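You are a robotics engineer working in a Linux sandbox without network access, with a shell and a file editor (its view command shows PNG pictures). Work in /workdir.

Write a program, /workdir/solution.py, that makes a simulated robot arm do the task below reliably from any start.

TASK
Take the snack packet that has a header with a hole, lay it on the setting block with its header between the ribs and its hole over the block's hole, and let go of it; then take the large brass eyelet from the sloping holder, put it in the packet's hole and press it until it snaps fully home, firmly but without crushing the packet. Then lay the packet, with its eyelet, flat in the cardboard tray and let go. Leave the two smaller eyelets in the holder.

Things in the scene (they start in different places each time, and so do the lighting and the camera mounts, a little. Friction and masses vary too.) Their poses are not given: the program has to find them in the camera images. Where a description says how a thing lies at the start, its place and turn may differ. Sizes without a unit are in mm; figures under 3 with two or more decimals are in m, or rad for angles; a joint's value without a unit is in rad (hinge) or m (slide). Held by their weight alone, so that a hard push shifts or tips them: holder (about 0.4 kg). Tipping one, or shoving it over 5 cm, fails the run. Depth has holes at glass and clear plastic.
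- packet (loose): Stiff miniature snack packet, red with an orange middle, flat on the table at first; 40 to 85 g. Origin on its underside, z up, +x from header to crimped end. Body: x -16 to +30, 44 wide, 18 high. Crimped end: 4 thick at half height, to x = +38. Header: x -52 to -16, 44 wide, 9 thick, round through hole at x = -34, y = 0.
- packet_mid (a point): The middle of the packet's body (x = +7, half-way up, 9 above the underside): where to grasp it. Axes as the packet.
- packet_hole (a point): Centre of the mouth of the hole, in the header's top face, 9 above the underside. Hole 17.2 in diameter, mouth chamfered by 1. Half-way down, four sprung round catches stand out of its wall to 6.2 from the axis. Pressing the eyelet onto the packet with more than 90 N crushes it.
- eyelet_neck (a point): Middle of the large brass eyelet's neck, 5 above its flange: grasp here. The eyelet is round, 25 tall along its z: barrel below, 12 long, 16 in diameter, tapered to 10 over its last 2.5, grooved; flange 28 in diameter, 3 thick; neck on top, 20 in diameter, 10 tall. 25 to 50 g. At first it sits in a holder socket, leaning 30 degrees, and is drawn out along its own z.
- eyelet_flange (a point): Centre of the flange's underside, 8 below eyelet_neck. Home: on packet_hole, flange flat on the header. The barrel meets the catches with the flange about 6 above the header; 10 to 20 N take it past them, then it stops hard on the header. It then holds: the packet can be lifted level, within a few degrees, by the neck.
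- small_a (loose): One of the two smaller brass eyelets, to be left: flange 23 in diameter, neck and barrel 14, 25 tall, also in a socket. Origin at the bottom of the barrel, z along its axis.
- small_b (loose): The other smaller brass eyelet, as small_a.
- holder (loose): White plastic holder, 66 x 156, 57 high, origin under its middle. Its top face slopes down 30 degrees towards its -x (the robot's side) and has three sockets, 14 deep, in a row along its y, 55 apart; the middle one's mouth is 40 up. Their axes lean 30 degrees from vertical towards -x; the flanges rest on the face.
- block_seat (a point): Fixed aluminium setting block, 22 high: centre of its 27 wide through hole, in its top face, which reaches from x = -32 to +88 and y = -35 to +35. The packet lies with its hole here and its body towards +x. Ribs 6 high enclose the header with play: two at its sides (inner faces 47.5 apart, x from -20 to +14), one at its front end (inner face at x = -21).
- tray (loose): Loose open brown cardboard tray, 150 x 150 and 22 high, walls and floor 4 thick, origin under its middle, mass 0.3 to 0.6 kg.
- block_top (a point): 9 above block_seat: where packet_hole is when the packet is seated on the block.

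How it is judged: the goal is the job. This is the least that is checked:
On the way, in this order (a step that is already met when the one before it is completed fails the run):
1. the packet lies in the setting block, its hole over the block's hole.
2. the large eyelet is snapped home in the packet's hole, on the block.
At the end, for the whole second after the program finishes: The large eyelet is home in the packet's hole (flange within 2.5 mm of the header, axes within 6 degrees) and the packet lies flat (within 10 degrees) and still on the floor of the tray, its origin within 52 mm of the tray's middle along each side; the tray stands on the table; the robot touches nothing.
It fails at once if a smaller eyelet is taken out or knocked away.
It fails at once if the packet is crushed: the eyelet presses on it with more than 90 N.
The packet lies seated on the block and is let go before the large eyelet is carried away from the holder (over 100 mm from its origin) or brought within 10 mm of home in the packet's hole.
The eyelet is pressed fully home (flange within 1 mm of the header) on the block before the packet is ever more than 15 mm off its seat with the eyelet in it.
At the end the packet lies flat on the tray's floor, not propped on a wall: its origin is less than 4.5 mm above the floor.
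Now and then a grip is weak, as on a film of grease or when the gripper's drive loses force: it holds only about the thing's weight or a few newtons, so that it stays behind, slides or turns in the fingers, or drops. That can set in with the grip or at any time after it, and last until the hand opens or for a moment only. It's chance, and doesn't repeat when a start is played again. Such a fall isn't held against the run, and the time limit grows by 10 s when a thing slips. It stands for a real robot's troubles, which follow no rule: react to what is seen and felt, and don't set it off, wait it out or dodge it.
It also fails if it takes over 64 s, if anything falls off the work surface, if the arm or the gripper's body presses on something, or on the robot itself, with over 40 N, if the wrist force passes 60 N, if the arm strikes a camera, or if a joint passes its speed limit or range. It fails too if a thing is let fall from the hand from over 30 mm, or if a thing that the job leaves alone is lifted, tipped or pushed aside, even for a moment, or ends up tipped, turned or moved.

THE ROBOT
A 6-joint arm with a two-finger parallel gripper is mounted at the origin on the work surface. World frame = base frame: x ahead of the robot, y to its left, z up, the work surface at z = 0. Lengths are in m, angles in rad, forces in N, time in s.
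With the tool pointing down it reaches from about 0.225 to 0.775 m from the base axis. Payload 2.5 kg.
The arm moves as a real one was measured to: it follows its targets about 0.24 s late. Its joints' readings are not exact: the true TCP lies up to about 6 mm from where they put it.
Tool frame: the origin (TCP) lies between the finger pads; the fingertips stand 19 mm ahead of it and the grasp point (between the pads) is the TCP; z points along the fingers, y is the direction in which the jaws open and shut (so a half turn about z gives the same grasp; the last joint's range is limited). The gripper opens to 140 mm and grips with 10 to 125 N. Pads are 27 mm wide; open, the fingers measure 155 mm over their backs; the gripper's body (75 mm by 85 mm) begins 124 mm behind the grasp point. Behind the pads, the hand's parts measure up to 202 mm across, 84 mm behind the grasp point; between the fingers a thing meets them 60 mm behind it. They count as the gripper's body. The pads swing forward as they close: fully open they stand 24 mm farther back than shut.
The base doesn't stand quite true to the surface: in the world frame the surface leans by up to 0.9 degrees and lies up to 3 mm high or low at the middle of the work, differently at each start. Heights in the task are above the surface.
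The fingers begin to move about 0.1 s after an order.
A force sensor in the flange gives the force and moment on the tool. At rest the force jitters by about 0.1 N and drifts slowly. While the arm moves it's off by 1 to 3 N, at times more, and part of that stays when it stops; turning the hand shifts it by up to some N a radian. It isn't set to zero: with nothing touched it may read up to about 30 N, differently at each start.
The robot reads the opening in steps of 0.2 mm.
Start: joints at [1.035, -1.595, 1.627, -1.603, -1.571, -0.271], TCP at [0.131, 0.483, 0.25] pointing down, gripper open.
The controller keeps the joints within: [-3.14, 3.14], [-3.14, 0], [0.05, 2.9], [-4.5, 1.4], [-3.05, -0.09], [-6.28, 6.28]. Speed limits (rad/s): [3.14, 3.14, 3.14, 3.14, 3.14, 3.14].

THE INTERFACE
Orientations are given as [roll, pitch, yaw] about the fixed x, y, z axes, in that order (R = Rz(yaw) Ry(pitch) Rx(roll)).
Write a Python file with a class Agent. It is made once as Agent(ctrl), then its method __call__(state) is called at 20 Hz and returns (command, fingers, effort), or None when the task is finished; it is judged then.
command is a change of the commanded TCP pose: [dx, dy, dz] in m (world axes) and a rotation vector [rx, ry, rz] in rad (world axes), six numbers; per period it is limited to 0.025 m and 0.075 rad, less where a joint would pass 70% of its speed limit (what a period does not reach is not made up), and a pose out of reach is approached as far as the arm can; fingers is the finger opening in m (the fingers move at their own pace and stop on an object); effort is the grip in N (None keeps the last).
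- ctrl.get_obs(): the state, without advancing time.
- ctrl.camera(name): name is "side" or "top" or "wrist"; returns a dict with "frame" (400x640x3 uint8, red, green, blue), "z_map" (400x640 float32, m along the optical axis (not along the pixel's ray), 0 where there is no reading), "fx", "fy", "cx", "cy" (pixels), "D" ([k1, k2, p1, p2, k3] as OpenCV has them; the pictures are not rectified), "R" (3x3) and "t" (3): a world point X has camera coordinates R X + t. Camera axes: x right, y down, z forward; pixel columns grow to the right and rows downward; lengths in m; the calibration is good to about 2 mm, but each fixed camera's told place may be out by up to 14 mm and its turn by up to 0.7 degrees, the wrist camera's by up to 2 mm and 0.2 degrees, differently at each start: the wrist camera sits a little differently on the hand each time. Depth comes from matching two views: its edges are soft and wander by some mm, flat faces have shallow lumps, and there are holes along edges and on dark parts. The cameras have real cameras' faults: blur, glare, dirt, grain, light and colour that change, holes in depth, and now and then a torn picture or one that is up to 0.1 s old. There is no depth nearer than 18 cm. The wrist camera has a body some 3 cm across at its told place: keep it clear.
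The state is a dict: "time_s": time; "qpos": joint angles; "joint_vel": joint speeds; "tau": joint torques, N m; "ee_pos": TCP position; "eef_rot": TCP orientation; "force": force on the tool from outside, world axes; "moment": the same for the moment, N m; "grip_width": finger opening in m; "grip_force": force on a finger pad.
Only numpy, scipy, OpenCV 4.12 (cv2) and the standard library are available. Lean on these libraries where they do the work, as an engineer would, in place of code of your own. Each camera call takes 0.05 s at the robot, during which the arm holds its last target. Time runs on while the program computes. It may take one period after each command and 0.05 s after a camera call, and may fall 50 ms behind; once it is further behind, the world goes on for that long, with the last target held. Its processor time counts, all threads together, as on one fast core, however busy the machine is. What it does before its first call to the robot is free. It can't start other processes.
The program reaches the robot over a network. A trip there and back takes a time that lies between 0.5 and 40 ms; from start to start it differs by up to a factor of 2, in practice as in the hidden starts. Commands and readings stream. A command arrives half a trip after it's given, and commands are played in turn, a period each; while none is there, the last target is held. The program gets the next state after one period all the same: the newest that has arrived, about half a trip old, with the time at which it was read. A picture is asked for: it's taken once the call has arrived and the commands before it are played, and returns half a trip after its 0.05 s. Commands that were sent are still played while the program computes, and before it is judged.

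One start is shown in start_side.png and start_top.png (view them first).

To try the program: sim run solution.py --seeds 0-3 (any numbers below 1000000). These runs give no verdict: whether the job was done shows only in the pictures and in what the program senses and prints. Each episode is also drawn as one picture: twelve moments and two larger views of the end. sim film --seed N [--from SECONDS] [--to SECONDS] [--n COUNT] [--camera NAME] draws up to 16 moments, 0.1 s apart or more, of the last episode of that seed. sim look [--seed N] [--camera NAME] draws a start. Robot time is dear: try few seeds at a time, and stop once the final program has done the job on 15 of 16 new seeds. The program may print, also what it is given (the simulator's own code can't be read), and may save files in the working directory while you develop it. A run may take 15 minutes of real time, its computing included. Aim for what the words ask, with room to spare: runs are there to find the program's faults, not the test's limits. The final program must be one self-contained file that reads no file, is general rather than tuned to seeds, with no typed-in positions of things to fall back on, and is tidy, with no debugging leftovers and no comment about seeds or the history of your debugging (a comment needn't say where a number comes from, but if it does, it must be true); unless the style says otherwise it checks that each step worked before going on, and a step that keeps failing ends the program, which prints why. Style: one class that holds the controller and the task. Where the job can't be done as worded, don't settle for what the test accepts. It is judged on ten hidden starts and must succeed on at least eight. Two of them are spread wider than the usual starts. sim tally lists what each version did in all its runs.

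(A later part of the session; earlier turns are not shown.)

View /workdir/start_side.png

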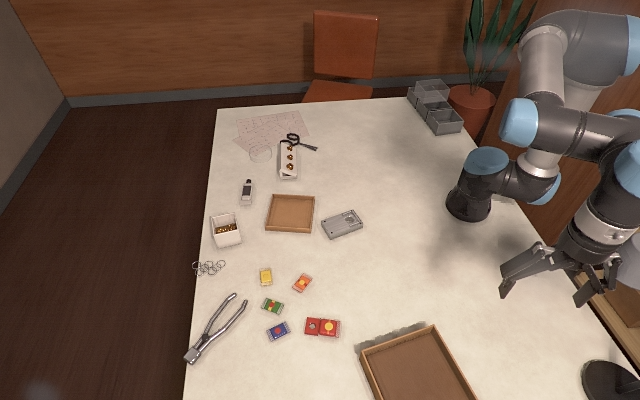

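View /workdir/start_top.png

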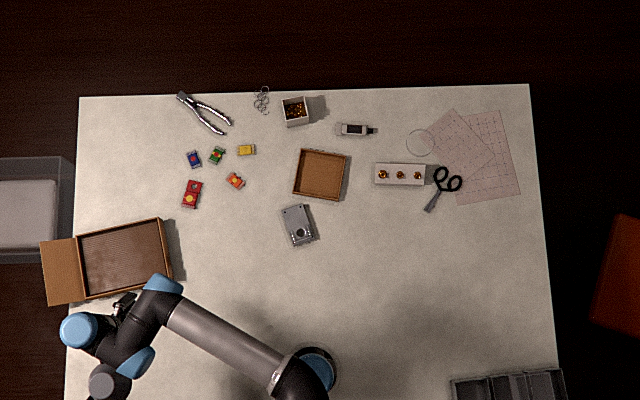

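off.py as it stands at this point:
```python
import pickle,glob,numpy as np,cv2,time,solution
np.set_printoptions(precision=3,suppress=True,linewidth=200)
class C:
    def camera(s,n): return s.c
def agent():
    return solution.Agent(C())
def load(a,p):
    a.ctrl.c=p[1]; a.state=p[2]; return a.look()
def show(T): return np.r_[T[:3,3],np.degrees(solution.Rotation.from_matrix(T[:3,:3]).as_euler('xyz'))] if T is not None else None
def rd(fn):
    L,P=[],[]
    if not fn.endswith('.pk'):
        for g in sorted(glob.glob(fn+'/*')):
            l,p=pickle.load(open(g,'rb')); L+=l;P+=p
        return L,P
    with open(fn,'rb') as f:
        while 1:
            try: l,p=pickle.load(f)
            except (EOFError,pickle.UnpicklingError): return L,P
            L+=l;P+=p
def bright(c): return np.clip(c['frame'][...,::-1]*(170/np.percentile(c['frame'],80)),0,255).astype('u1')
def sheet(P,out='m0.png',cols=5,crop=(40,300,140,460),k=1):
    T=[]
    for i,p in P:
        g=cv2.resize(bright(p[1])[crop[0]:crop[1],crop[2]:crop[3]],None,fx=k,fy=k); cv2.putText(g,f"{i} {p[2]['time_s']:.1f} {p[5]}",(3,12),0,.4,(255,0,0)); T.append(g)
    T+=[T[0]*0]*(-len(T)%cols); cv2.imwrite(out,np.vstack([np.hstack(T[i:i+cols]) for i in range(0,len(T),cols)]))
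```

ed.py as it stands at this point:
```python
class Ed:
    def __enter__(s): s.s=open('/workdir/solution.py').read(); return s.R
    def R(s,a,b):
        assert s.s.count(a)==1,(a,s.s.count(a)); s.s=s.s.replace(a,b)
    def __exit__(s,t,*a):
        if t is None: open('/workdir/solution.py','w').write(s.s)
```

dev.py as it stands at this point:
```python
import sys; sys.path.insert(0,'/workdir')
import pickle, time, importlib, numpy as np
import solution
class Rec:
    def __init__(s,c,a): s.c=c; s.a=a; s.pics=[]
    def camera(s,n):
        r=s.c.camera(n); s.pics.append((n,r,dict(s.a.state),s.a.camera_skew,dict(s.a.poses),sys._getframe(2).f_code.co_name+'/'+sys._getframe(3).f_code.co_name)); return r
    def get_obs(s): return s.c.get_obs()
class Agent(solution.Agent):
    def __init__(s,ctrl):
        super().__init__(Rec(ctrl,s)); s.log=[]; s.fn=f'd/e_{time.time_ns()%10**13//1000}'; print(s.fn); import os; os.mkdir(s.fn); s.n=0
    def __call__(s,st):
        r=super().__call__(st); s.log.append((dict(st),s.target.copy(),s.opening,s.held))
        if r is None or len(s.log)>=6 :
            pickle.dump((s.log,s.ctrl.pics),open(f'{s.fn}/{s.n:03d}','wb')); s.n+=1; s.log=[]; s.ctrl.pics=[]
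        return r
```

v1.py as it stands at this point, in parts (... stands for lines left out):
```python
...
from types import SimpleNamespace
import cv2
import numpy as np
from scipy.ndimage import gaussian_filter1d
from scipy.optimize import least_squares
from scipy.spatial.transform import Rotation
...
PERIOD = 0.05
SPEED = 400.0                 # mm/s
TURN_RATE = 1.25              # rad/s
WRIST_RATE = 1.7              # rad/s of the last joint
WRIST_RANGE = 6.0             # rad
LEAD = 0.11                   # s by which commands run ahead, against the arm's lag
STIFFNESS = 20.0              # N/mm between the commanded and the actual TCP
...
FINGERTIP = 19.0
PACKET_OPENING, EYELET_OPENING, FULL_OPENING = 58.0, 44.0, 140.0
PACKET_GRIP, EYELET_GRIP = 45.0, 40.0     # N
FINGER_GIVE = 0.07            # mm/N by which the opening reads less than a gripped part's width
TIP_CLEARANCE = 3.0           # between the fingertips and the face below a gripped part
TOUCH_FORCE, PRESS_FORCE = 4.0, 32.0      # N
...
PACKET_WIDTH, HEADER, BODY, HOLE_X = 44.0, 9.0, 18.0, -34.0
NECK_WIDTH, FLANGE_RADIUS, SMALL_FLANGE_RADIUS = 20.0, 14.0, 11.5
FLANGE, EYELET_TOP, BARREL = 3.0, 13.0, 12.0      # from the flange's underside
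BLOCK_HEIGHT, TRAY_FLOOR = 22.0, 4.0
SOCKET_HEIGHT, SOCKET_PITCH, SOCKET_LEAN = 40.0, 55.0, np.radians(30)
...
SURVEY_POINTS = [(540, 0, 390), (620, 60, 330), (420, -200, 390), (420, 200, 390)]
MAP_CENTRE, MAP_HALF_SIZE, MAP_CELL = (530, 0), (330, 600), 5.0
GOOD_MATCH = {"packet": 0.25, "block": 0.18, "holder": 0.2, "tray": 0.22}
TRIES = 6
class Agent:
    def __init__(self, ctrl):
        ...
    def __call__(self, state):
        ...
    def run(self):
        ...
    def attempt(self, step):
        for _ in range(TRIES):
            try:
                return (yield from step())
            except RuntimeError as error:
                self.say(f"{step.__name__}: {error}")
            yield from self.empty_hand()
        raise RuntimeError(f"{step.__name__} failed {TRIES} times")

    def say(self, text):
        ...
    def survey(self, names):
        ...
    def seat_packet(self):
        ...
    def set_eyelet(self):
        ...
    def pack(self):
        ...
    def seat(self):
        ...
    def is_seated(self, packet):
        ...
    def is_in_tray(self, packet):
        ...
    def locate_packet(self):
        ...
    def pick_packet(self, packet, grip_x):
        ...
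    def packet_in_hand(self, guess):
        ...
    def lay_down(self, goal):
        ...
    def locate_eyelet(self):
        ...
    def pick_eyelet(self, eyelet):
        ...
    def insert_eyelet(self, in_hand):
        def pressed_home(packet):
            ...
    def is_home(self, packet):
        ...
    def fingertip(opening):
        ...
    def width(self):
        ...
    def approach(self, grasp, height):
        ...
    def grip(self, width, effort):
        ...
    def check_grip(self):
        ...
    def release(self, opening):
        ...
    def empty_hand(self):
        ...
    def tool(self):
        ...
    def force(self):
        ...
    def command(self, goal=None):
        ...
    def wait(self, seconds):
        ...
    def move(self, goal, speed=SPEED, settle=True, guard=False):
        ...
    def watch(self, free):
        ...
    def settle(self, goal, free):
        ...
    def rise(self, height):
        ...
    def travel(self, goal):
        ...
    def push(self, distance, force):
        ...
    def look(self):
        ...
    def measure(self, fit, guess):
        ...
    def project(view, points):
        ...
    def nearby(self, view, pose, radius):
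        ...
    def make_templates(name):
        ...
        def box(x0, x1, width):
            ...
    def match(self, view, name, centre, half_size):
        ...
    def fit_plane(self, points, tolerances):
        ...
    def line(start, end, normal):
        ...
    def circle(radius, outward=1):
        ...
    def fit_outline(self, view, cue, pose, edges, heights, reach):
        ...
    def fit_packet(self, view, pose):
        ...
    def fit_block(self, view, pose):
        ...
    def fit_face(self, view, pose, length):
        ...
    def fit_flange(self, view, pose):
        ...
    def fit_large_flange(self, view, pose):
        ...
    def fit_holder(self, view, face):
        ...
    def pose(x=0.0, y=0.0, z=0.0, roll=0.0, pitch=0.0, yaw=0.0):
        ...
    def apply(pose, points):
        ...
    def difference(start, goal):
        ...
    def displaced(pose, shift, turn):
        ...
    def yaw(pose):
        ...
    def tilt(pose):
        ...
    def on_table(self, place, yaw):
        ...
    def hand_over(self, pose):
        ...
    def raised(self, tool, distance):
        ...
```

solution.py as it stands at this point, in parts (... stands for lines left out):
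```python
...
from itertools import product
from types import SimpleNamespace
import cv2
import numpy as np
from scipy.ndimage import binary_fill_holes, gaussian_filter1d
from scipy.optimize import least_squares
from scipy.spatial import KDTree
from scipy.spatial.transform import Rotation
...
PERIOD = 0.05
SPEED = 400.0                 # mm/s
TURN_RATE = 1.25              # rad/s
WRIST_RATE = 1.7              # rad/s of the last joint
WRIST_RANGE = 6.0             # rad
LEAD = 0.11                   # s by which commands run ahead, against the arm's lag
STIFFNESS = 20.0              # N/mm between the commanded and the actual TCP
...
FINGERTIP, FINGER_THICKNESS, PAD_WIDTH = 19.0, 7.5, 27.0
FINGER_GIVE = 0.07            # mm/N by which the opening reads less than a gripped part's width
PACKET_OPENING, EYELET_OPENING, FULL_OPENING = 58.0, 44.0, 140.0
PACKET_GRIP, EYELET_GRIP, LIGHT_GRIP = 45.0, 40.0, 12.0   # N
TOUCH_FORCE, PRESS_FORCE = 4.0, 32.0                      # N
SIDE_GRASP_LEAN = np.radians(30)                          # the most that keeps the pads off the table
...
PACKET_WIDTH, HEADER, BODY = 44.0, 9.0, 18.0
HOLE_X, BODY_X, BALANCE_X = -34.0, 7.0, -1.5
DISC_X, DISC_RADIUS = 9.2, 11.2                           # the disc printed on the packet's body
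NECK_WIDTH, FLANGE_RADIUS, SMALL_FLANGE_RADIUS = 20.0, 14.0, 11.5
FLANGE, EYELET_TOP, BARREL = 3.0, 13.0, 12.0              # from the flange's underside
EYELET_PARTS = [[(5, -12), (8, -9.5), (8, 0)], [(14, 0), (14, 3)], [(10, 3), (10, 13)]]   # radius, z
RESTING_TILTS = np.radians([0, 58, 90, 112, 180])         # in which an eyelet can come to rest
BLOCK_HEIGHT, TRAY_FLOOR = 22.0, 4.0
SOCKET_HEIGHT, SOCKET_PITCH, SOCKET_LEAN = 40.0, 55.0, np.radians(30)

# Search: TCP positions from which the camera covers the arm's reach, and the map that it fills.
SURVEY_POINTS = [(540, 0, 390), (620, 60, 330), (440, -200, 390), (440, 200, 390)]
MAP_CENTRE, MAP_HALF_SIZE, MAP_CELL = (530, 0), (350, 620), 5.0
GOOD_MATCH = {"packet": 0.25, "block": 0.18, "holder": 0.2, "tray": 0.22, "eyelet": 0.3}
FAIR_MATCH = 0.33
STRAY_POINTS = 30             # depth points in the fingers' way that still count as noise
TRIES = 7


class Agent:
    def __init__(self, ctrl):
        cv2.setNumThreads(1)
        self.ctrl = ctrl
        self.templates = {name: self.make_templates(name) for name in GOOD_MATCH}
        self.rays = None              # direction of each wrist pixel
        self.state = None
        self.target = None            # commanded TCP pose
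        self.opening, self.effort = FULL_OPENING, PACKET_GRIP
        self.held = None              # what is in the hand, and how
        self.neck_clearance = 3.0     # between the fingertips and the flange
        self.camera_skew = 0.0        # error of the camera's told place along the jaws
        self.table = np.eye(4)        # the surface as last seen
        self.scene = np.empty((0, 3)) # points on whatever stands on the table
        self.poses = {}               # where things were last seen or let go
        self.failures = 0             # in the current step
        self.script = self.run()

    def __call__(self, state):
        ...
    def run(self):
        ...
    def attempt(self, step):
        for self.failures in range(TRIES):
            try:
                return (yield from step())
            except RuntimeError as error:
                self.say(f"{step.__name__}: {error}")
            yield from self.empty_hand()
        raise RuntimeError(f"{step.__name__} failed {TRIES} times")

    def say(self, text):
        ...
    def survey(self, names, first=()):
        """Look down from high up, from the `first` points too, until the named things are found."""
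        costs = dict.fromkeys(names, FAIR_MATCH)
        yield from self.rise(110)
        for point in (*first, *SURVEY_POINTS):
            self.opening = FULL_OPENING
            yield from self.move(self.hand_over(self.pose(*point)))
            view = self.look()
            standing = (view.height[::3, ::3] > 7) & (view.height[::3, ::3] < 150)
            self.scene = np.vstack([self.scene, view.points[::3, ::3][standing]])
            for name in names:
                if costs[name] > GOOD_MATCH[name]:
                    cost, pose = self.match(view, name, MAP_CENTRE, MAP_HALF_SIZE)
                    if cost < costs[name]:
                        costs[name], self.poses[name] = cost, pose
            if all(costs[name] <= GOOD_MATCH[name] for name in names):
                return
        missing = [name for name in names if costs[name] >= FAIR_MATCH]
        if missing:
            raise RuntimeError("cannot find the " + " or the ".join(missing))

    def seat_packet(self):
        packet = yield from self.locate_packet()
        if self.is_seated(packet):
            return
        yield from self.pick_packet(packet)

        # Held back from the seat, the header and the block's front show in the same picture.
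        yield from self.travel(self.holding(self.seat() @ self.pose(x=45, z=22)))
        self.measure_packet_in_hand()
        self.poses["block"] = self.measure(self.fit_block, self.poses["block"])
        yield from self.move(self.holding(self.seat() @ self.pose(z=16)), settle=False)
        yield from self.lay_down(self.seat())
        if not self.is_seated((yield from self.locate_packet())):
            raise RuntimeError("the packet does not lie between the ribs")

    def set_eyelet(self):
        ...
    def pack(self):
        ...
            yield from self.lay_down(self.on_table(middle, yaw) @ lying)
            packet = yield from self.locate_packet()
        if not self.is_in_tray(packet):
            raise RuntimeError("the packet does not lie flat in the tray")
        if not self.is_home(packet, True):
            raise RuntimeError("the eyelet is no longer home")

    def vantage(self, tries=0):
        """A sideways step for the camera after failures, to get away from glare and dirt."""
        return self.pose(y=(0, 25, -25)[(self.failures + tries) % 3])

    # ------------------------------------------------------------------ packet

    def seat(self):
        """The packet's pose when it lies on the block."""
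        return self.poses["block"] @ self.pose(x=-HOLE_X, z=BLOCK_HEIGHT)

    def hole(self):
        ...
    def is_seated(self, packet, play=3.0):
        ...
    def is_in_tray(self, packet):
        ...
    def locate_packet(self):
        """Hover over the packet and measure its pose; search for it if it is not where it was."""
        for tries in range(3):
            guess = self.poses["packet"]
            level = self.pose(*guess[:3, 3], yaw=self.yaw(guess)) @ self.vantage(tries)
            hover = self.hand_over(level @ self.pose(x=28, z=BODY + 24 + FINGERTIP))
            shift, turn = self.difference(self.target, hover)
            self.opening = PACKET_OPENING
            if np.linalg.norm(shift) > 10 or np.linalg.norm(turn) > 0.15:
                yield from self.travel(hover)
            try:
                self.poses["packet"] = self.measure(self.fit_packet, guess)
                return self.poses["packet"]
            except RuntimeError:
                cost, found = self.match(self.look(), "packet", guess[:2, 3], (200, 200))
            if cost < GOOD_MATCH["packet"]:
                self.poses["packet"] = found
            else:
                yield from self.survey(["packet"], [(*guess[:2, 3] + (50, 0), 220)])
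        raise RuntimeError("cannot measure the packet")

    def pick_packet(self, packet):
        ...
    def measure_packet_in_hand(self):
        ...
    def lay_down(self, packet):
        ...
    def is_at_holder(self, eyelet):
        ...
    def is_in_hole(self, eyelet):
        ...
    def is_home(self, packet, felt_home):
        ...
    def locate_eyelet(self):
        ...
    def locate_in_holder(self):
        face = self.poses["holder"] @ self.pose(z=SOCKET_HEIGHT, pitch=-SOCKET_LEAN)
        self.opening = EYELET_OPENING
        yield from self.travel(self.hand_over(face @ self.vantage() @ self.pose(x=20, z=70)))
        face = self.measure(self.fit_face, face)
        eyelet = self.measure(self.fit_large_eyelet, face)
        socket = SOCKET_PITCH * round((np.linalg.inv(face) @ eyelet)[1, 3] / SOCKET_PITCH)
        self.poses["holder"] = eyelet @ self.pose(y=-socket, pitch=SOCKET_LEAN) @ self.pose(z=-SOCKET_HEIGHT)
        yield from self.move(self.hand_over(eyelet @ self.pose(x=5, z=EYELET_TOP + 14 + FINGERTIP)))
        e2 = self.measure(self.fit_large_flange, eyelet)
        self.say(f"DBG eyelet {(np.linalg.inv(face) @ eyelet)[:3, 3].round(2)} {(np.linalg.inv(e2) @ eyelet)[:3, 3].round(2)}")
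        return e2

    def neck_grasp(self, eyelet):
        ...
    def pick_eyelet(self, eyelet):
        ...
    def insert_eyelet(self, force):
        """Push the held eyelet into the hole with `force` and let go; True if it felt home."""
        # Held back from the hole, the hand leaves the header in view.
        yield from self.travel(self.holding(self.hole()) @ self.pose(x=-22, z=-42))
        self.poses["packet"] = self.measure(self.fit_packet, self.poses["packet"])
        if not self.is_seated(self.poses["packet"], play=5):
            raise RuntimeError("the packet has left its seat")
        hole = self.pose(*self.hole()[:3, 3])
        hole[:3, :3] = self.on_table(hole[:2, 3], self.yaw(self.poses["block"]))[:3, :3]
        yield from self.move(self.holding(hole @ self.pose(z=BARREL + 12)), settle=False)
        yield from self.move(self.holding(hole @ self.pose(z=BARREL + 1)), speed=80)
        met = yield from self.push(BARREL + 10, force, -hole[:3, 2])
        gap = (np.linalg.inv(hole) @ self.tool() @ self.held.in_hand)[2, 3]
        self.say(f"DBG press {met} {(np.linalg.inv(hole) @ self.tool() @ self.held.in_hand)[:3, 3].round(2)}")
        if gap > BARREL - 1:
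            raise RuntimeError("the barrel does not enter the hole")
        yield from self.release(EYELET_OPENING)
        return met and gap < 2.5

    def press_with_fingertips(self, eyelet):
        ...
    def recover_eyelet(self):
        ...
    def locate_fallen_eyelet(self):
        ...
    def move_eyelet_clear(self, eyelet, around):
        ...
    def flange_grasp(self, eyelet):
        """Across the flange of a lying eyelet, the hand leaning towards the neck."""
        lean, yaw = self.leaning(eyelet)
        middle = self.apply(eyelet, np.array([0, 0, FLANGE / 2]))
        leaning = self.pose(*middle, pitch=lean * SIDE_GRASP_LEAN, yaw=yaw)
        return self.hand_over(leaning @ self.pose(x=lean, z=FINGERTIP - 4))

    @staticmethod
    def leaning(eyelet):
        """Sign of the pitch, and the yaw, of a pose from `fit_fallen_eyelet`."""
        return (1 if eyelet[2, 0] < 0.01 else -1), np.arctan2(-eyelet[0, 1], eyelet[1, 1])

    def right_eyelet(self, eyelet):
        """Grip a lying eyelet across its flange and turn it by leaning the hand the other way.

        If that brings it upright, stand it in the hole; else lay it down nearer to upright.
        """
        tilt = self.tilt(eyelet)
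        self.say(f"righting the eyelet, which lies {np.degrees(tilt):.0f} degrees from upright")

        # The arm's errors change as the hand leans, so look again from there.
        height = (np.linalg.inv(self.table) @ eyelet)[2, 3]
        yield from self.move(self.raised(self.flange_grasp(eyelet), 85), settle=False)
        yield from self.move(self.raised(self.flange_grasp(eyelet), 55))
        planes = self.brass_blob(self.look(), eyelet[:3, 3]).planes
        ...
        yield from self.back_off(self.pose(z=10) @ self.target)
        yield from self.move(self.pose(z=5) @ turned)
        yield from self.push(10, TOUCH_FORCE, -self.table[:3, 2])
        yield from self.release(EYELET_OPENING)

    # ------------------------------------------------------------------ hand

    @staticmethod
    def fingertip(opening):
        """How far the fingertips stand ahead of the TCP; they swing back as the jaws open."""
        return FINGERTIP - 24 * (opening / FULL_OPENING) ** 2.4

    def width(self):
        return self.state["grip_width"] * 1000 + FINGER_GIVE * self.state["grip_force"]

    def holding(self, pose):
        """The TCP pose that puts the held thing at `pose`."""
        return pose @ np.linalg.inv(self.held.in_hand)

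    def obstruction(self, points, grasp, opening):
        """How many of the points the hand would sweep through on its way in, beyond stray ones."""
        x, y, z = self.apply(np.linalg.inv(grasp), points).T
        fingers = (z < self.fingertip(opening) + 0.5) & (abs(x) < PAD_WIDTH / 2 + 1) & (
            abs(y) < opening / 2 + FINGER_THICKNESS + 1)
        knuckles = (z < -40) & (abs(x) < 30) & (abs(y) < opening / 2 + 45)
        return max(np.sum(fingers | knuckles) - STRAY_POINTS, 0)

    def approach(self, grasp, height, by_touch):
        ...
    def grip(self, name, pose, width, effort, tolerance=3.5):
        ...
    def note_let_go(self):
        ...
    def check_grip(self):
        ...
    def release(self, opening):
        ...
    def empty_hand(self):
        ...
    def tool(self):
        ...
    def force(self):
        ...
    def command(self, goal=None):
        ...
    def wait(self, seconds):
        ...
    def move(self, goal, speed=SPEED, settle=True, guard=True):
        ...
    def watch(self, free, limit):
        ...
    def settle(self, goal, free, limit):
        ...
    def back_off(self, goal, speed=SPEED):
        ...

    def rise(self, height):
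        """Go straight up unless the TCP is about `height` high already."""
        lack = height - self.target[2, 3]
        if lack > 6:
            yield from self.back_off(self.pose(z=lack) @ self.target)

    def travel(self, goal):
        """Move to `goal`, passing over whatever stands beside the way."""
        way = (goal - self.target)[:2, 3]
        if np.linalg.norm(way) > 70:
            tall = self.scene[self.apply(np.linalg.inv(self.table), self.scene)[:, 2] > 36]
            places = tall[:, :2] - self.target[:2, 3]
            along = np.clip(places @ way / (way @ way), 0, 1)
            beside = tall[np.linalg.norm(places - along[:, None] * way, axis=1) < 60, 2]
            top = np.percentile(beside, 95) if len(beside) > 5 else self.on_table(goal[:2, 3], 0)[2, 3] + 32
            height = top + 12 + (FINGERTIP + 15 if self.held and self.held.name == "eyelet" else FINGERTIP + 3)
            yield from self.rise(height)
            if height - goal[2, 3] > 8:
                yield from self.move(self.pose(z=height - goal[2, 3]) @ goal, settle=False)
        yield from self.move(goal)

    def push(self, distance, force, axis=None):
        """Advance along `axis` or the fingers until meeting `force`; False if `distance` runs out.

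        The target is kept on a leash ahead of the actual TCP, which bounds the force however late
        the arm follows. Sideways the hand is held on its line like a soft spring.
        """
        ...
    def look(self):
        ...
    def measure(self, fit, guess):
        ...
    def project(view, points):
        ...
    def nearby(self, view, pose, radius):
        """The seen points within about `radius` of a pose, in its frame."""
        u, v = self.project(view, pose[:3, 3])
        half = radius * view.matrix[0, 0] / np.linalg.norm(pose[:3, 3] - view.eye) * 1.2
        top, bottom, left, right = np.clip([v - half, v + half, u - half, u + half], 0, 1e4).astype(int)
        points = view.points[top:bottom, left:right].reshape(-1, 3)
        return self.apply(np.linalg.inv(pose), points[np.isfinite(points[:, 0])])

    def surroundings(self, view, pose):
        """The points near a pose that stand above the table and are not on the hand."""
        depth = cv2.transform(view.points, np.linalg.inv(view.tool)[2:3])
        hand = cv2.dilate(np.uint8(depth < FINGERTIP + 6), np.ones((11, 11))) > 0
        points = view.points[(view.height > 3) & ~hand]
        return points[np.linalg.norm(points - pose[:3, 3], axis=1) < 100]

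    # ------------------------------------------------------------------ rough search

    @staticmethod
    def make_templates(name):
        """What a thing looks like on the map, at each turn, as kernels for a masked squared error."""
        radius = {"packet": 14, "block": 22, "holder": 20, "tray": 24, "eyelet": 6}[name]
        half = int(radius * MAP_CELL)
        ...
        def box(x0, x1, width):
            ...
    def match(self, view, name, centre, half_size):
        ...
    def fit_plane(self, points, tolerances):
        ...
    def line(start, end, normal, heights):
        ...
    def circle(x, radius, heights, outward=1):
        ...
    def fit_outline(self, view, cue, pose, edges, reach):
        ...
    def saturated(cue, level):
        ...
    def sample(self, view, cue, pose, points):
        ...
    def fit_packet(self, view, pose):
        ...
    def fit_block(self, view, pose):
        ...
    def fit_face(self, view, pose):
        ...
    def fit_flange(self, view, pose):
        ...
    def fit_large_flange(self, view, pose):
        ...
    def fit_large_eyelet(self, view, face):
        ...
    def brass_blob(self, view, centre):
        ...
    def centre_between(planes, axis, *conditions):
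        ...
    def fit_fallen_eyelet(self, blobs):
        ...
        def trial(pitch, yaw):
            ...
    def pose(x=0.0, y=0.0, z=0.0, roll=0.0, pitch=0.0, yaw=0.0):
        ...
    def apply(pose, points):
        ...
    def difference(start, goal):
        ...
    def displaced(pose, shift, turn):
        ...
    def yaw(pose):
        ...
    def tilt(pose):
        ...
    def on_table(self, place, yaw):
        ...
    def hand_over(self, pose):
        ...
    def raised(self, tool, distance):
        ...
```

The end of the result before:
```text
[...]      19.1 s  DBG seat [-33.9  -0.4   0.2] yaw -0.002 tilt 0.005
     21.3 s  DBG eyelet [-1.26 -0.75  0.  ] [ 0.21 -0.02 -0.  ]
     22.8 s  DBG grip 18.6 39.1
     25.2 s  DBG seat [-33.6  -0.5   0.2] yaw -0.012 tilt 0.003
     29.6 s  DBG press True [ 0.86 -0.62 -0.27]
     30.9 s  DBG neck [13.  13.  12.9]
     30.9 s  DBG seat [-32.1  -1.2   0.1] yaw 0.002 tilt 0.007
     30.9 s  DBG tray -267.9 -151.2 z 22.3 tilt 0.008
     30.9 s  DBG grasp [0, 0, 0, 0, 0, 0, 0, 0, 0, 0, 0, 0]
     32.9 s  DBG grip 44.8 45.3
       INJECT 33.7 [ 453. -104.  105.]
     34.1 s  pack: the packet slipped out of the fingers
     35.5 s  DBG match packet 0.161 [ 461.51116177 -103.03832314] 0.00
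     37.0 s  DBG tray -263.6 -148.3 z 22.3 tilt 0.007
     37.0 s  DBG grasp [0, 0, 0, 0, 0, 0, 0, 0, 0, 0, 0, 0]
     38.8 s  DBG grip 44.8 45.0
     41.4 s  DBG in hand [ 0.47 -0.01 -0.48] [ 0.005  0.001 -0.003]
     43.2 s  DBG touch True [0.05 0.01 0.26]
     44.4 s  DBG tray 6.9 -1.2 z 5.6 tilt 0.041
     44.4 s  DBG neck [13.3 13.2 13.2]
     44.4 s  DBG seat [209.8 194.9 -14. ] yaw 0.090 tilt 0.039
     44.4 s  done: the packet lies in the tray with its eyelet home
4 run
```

```bash
cd /workdir; python3 - <<'E'
from off import *
L,P=rd('d/e_3258180601'); Q=[(i,p) for i,p in enumerate(P) if p[2]['time_s']<15]
sheet([Q[0],Q[-4],Q[-3],Q[-1]],cols=2,crop=(0,400,0,640))
a=agent(); v=load(a,P[0]); k=(v.height>36)&(v.height<150); im=cv2.imread('m0.png'); im[:400,:640][k]=(255,0,255); cv2.imwrite('m0.png',im)
E
```

View /workdir/m0.png

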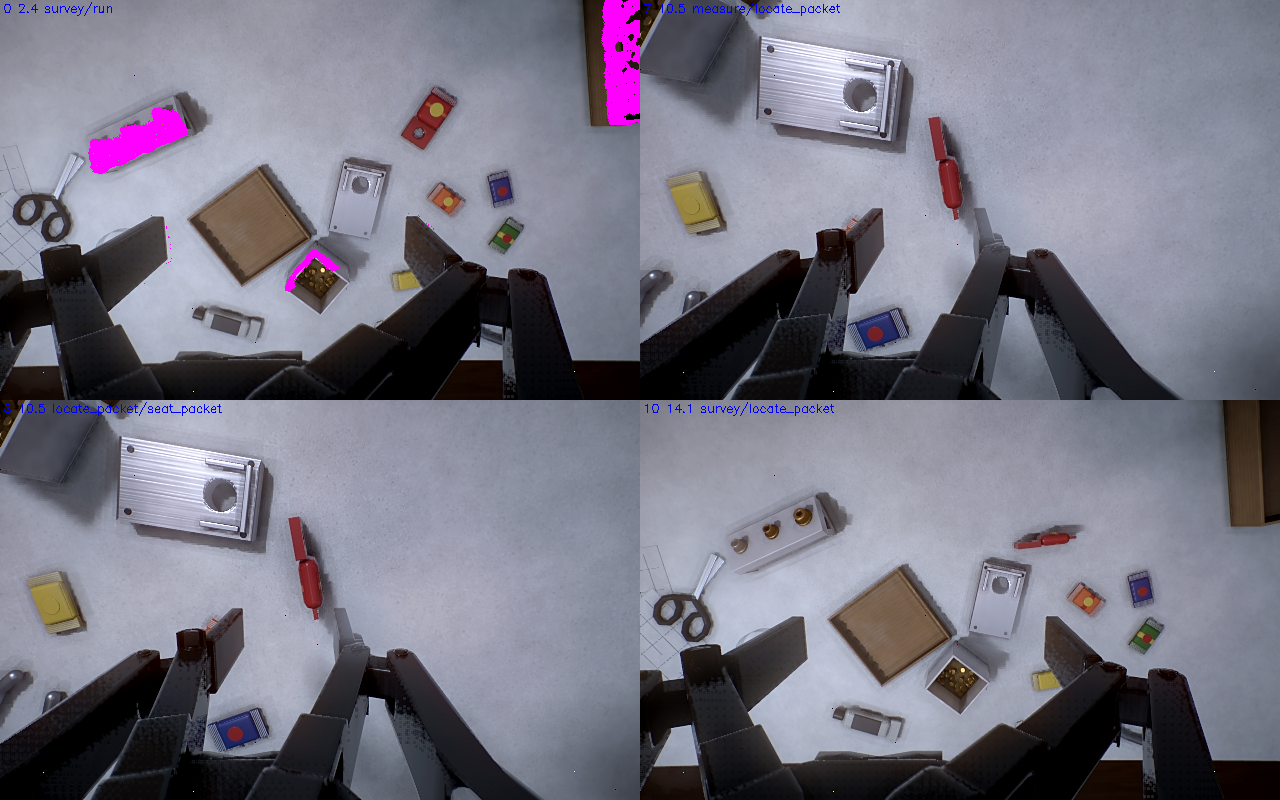

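```bash
cd /workdir; python3 - <<'E'
from ed import *
import re
s=open('solution.py').read()
def between(a,b): i=s.index(a); return s[i:s.index(b,i)]
with Ed() as R:
    R(between("GOOD_MATCH =","STRAY_POINTS"),'''GOOD_MATCH = {"packet": 0.25, "block": 0.18, "holder": 0.2, "tray": 0.22, "eyelet": 0.3}
FAIR_MATCH = {**GOOD_MATCH, "packet": 0.28, "block": 0.26, "tray": 0.34}   # when no view is good
VANTAGES = [(0, 0, 0), (0, 25, -35), (0, -25, -35)]       # tool steps away from glare and dirt
''')
    R("        self.failures = 0             # in the current step\n","")
    R("for self.failures in range(TRIES)","for _ in range(TRIES)")
    R(between("    def vantage(self","    # ------------------------------------------------------------------ packet"),"")
    R(between("        costs = dict.fromkeys","    def seat_packet"),'''        costs = {name: FAIR_MATCH[name] + 1e-6 for name in names}
        yield from self.rise(110)
        for point in (*first, *SURVEY_POINTS):
            self.opening = FULL_OPENING
            yield from self.move(self.hand_over(self.pose(*point)))
            view, second = self.look(), self.look()
            self.scene = np.vstack([self.scene, self.standing(view, 7)[::9]])
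            for name in [name for name in names if costs[name] > GOOD_MATCH[name]]:
                cost, pose = self.match(view, name, MAP_CENTRE, MAP_HALF_SIZE)
                _, again = self.match(second, name, pose[:2, 3], (160, 160))
                if cost < costs[name] and np.linalg.norm((again - pose)[:2, 3]) < 12:
                    costs[name], self.poses[name] = cost, pose
            if all(costs[name] <= GOOD_MATCH[name] for name in names):
                return
        missing = [name for name in names if costs[name] > FAIR_MATCH[name]]
        if missing:
            raise RuntimeError("cannot find the " + " or the ".join(missing))

''')
    R('''        self.poses["block"] = self.measure(self.fit_block, self.poses["block"])
''','''        self.poses["block"] = yield from self.inspect(self.fit_block, self.poses["block"])
''')
    R("for tries in range(3):","for vantage in VANTAGES:")
    R(" @ self.vantage(tries)","")
    R("z=BODY + 24 + FINGERTIP))","z=BODY + 24 + FINGERTIP)) @ self.pose(*vantage)")
    R(" @ self.vantage()","")
    R("face = self.measure(self.fit_face, face)","face = yield from self.inspect(self.fit_face, face)")
    R("eyelet = self.measure(self.fit_large_eyelet, face)","eyelet = yield from self.inspect(self.fit_large_eyelet, face)")
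    R("e2 = self.measure(self.fit_large_flange, eyelet)","e2 = yield from self.inspect(self.fit_large_flange, eyelet)")
    R('''self.poses["packet"] = self.measure(self.fit_packet, self.poses["packet"])''','''self.poses["packet"] = yield from self.inspect(self.fit_packet, self.poses["packet"])''')
    R("    @staticmethod\n    def project(",'''    def inspect(self, fit, guess):
        """Measure from where the hand is or, failing that, from a little higher and aside."""
        here = self.target
        for vantage in VANTAGES[1:]:
            try:
                return self.measure(fit, guess)
            except RuntimeError:
                yield from self.move(here @ self.pose(*vantage))
        return self.measure(fit, guess)

    @staticmethod
    def project(''')
    R(between("    def surroundings(","    # ------------------------------------------------------------------ rough"),'''    @staticmethod
    def standing(view, height):
        """The seen points more than `height` above the table, without the hand and its blur."""
        depth = cv2.transform(view.points, np.linalg.inv(view.tool)[2:3])
        hand = cv2.dilate(np.uint8(depth < FINGERTIP + 6), np.ones((11, 11))) > 0
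        return view.points[(view.height > height) & (view.height < 150) & ~hand]

    def surroundings(self, view, pose):
        points = self.standing(view, 3)
        return points[np.linalg.norm(points - pose[:3, 3], axis=1) < 100]

''')
    R(between("    def travel(","            yield from self.rise(height)"),'''    def travel(self, goal):
        """Move to `goal`, just high enough to pass over whatever stands in the way."""
        shift, turn = self.difference(self.target, goal)
        if np.linalg.norm(shift[:2]) > 70:
            # How far the fingers and their load reach along the tool's x, y and z.
            length, width, depth = {"packet": (58, 36, 22), "eyelet": (22, 30, 34), None: (22, 44, FINGERTIP)}[
                self.held and self.held.name]
            tall = self.scene[self.apply(np.linalg.inv(self.table), self.scene)[:, 2] > 34]
            swept = np.zeros(len(tall), bool)
            for share in np.linspace(0, 1, 24):
                tool = self.displaced(self.target, shift * share, turn * share)
                x, y, _ = abs(self.apply(np.linalg.inv(self.pose(*tool[:3, 3], yaw=self.yaw(tool))), tall)).T
                swept |= (x < length) & (y < width)
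            top = np.percentile(tall[swept, 2], 95) if swept.sum() > 2 else self.on_table(goal[:2, 3], 0)[2, 3] + 32
            height = top + 12 + depth
''')
E
cat > t10.py <<'E'
from off import *
n=0;out=[]
for f in sorted(glob.glob('d/e_*')):
    L,P=rd(f)
    for p,q in zip(P,P[1:]):
        if p[2]['time_s']==q[2]['time_s']:
            n+=1; a,b=[cv2.blur(x[1]['frame'].astype('f4').mean(2),(5,5)) for x in(p,q)]; d=abs(a/a.mean()-b/b.mean()); 
            if (d>.25).mean()>.004: out.append(((d>.25).mean(),np.hstack([bright(p[1]),bright(q[1])])))
out.sort(key=lambda o:-o[0]); print(n,[round(o[0],3) for o in out])
if out: cv2.imwrite('m0.png',np.vstack([o[1] for o in out[:3]]))
E
python3 t10.py
cat > err.py <<'E'
import sys; sys.path.insert(0,'/workdir')
import dev
class Agent(dev.Agent):
    """Test only: forces the put-back paths once each."""
    n=0; m=0
    def measure_packet_in_hand(s):
        s.n+=1
        if s.n in(1,3): raise RuntimeError('FORCED turned')
        super().measure_packet_in_hand()
    def is_seated(s,p,play=3.):
        if s.held and s.held.name=='eyelet' and not s.m: s.m=1; return False
        return super().is_seated(p,play)
E
sim run err.py --seeds 15,18 | grep -v "match\|drawn"
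```

```text
404 [np.float64(0.406), np.float64(0.402), np.float64(0.396), np.float64(0.386), np.float64(0.384), np.float64(0.383), np.float64(0.382), np.float64(0.376), np.float64(0.376), np.float64(0.37), np.float64(0.366), np.float64(0.366), np.float64(0.362), np.float64(0.362), np.float64(0.359), np.float64(0.357), np.float64(0.356), np.float64(0.351), np.float64(0.349), np.float64(0.347), np.float64(0.346), np.float64(0.345), np.float64(0.345), np.float64(0.344), np.float64(0.344), np.float64(0.339), np.float64(0.338), np.float64(0.337), np.float64(0.335), np.float64(0.335), np.float64(0.335), np.float64(0.334), np.float64(0.332), np.float64(0.33), np.float64(0.325), np.float64(0.322), np.float64(0.322), np.float64(0.321), np.float64(0.32), np.float64(0.32), np.float64(0.32), np.float64(0.319), np.float64(0.317), np.float64(0.316), np.float64(0.314), np.float64(0.31), np.float64(0.31), np.float64(0.31), np.float64(0.31), np.float64(0.308), np.float64(0.305), np.float64(0.304), np.float64(0.298), np.float64(0.296), np.float64(0.291), np.float64(0.286), np.float64(0.277), np.float64(0.274), np.float64(0.089), np.float64(0.048), np.float64(0.045), np.float64(0.041), np.float64(0.034), np.float64(0.029), np.float64(0.024), np.float64(0.021), np.float64(0.021), np.float64(0.012), np.float64(0.009), np.float64(0.007)]
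seed 15: ran (51.73 s, 0.44 s of it while the program computed)
  peaks (forces smoothed over 0.04 s; joint_speed as a share of its limit): {'wrist_N': 33.4, 'joint_speed': 0.67}
  printed:
    d/e_3450019774
      5.6 s  DBG seat [-135.6   82.6  -19.7] yaw 2.790 tilt 0.011
      5.6 s  DBG grasp [0, 0, 0, 0, 0, 0, 0, 0, 0, 0, 0, 0]
      7.1 s  DBG grip 44.8 45.9
     11.2 s  DBG in hand [ 0.26 -1.14 -0.61] [-0.001 -0.001 -0.003]
     13.4 s  DBG touch True [-0.27  0.04 -0.26]
     14.6 s  DBG seat [-34.   -0.7   0.2] yaw 0.004 tilt 0.006
     14.6 s  DBG seat [-34.   -0.7   0.2] yaw 0.004 tilt 0.006
     17.3 s  DBG eyelet [-1.16 62.35  0.  ] [-0.72 -0.34 -0.  ]
     18.7 s  DBG grip 18.8 39.4
     21.8 s  DBG resync
     22.4 s  set_eyelet: the packet has left its seat
     29.6 s  DBG seat [-33.2  -0.3   0.4] yaw -0.001 tilt 0.004
     31.1 s  DBG eyelet [-1.47 54.94  0.  ] [-0.84 -0.42  0.  ]
     32.5 s  DBG grip 18.8 39.4
     35.7 s  DBG resync
     36.3 s  DBG seat [-33.3  -0.3   0.3] yaw 0.007 tilt 0.003
     41.3 s  DBG press True [ 0.75  0.04 -0.45]
     42.6 s  DBG neck [12.9 13.  13.1]
     42.6 s  DBG seat [-32.1  -1.    0.2] yaw -0.001 tilt 0.004
     42.6 s  DBG tray 72.7 170.8 z 22.3 tilt 0.005
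     42.6 s  DBG grasp [0, 0, 0, 0, 0, 0, 0, 0, 0, 0, 0, 0]
     44.6 s  DBG grip 44.7 46.7
     46.9 s  DBG in hand [-0.05  0.   -0.33] [ 0.001 -0.002 -0.006]
     48.9 s  DBG touch True [-0.04 -0.02  0.19]
     50.1 s  DBG tray 4.1 -5.0 z 5.6 tilt 0.041
     50.1 s  DBG neck [13.3 13.2 13.3]
     50.1 s  DBG seat [  51.5 -170.2  -16.2] yaw -0.001 tilt 0.042
     50.1 s  done: the packet lies in the tray with its eyelet home
seed 18: ran (46.03 s, 0.36 s of it while the program computed)
  peaks (forces smoothed over 0.04 s; joint_speed as a share of its limit): {'wrist_N': 33.85, 'joint_speed': 0.58}
  printed:
    d/e_3450194655
      4.8 s  DBG seat [-135.   194.2  -18.6] yaw 1.985 tilt 0.014
      4.8 s  DBG grasp [0, 0, 0, 0, 0, 0, 0, 0, 0, 0, 0, 0]
      6.4 s  DBG grip 44.9 46.3
      9.0 s  DBG in hand [-0.06  0.99 -0.33] [ 0.005  0.    -0.001]
     11.2 s  DBG touch True [-0.25  0.02 -0.48]
     12.3 s  DBG seat [-34.1  -0.2   0.1] yaw -0.002 tilt 0.007
     12.3 s  DBG seat [-34.1  -0.2   0.1] yaw -0.002 tilt 0.007
     15.1 s  DBG eyelet [-1.08 59.98  0.  ] [-0.83 -0.03  0.  ]
     16.4 s  DBG grip 18.8 39.6
     19.1 s  set_eyelet: the packet has left its seat
     26.2 s  DBG seat [-33.    0.1   0.1] yaw 0.006 tilt 0.002
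     27.8 s  DBG eyelet [-1.08 55.03  0.  ] [-0.87  0.02  0.  ]
     29.2 s  DBG grip 18.8 39.6
     31.9 s  DBG seat [-32.9   0.1   0.1] yaw 0.010 tilt 0.004
     36.6 s  DBG press True [ 0.79  0.03 -0.43]
     37.9 s  DBG neck [13.1 13.  13. ]
     37.9 s  DBG seat [-32.   -0.4   0.1] yaw 0.009 tilt 0.008
     37.9 s  DBG tray 171.6 10.6 z 22.4 tilt 0.009
     37.9 s  DBG grasp [0, 0, 0, 0, 0, 0, 0, 0, 0, 0, 0, 0]
     40.0 s  DBG grip 44.9 46.4
     41.4 s  DBG in hand [-0.13 -0.02 -0.06] [ 0.007 -0.001  0.   ]
     43.2 s  DBG touch True [-0.01 -0.03 -0.21]
     44.4 s  DBG tray -0.7 -6.8 z 5.6 tilt 0.041
     44.4 s  DBG neck [13.1 13.  13.2]
     44.4 s  DBG seat [   0.3 -170.5  -15.6] yaw 0.005 tilt 0.044
     44.4 s  done: the packet lies in the tray with its eyelet home
2 run
```

View /workdir/m0.png

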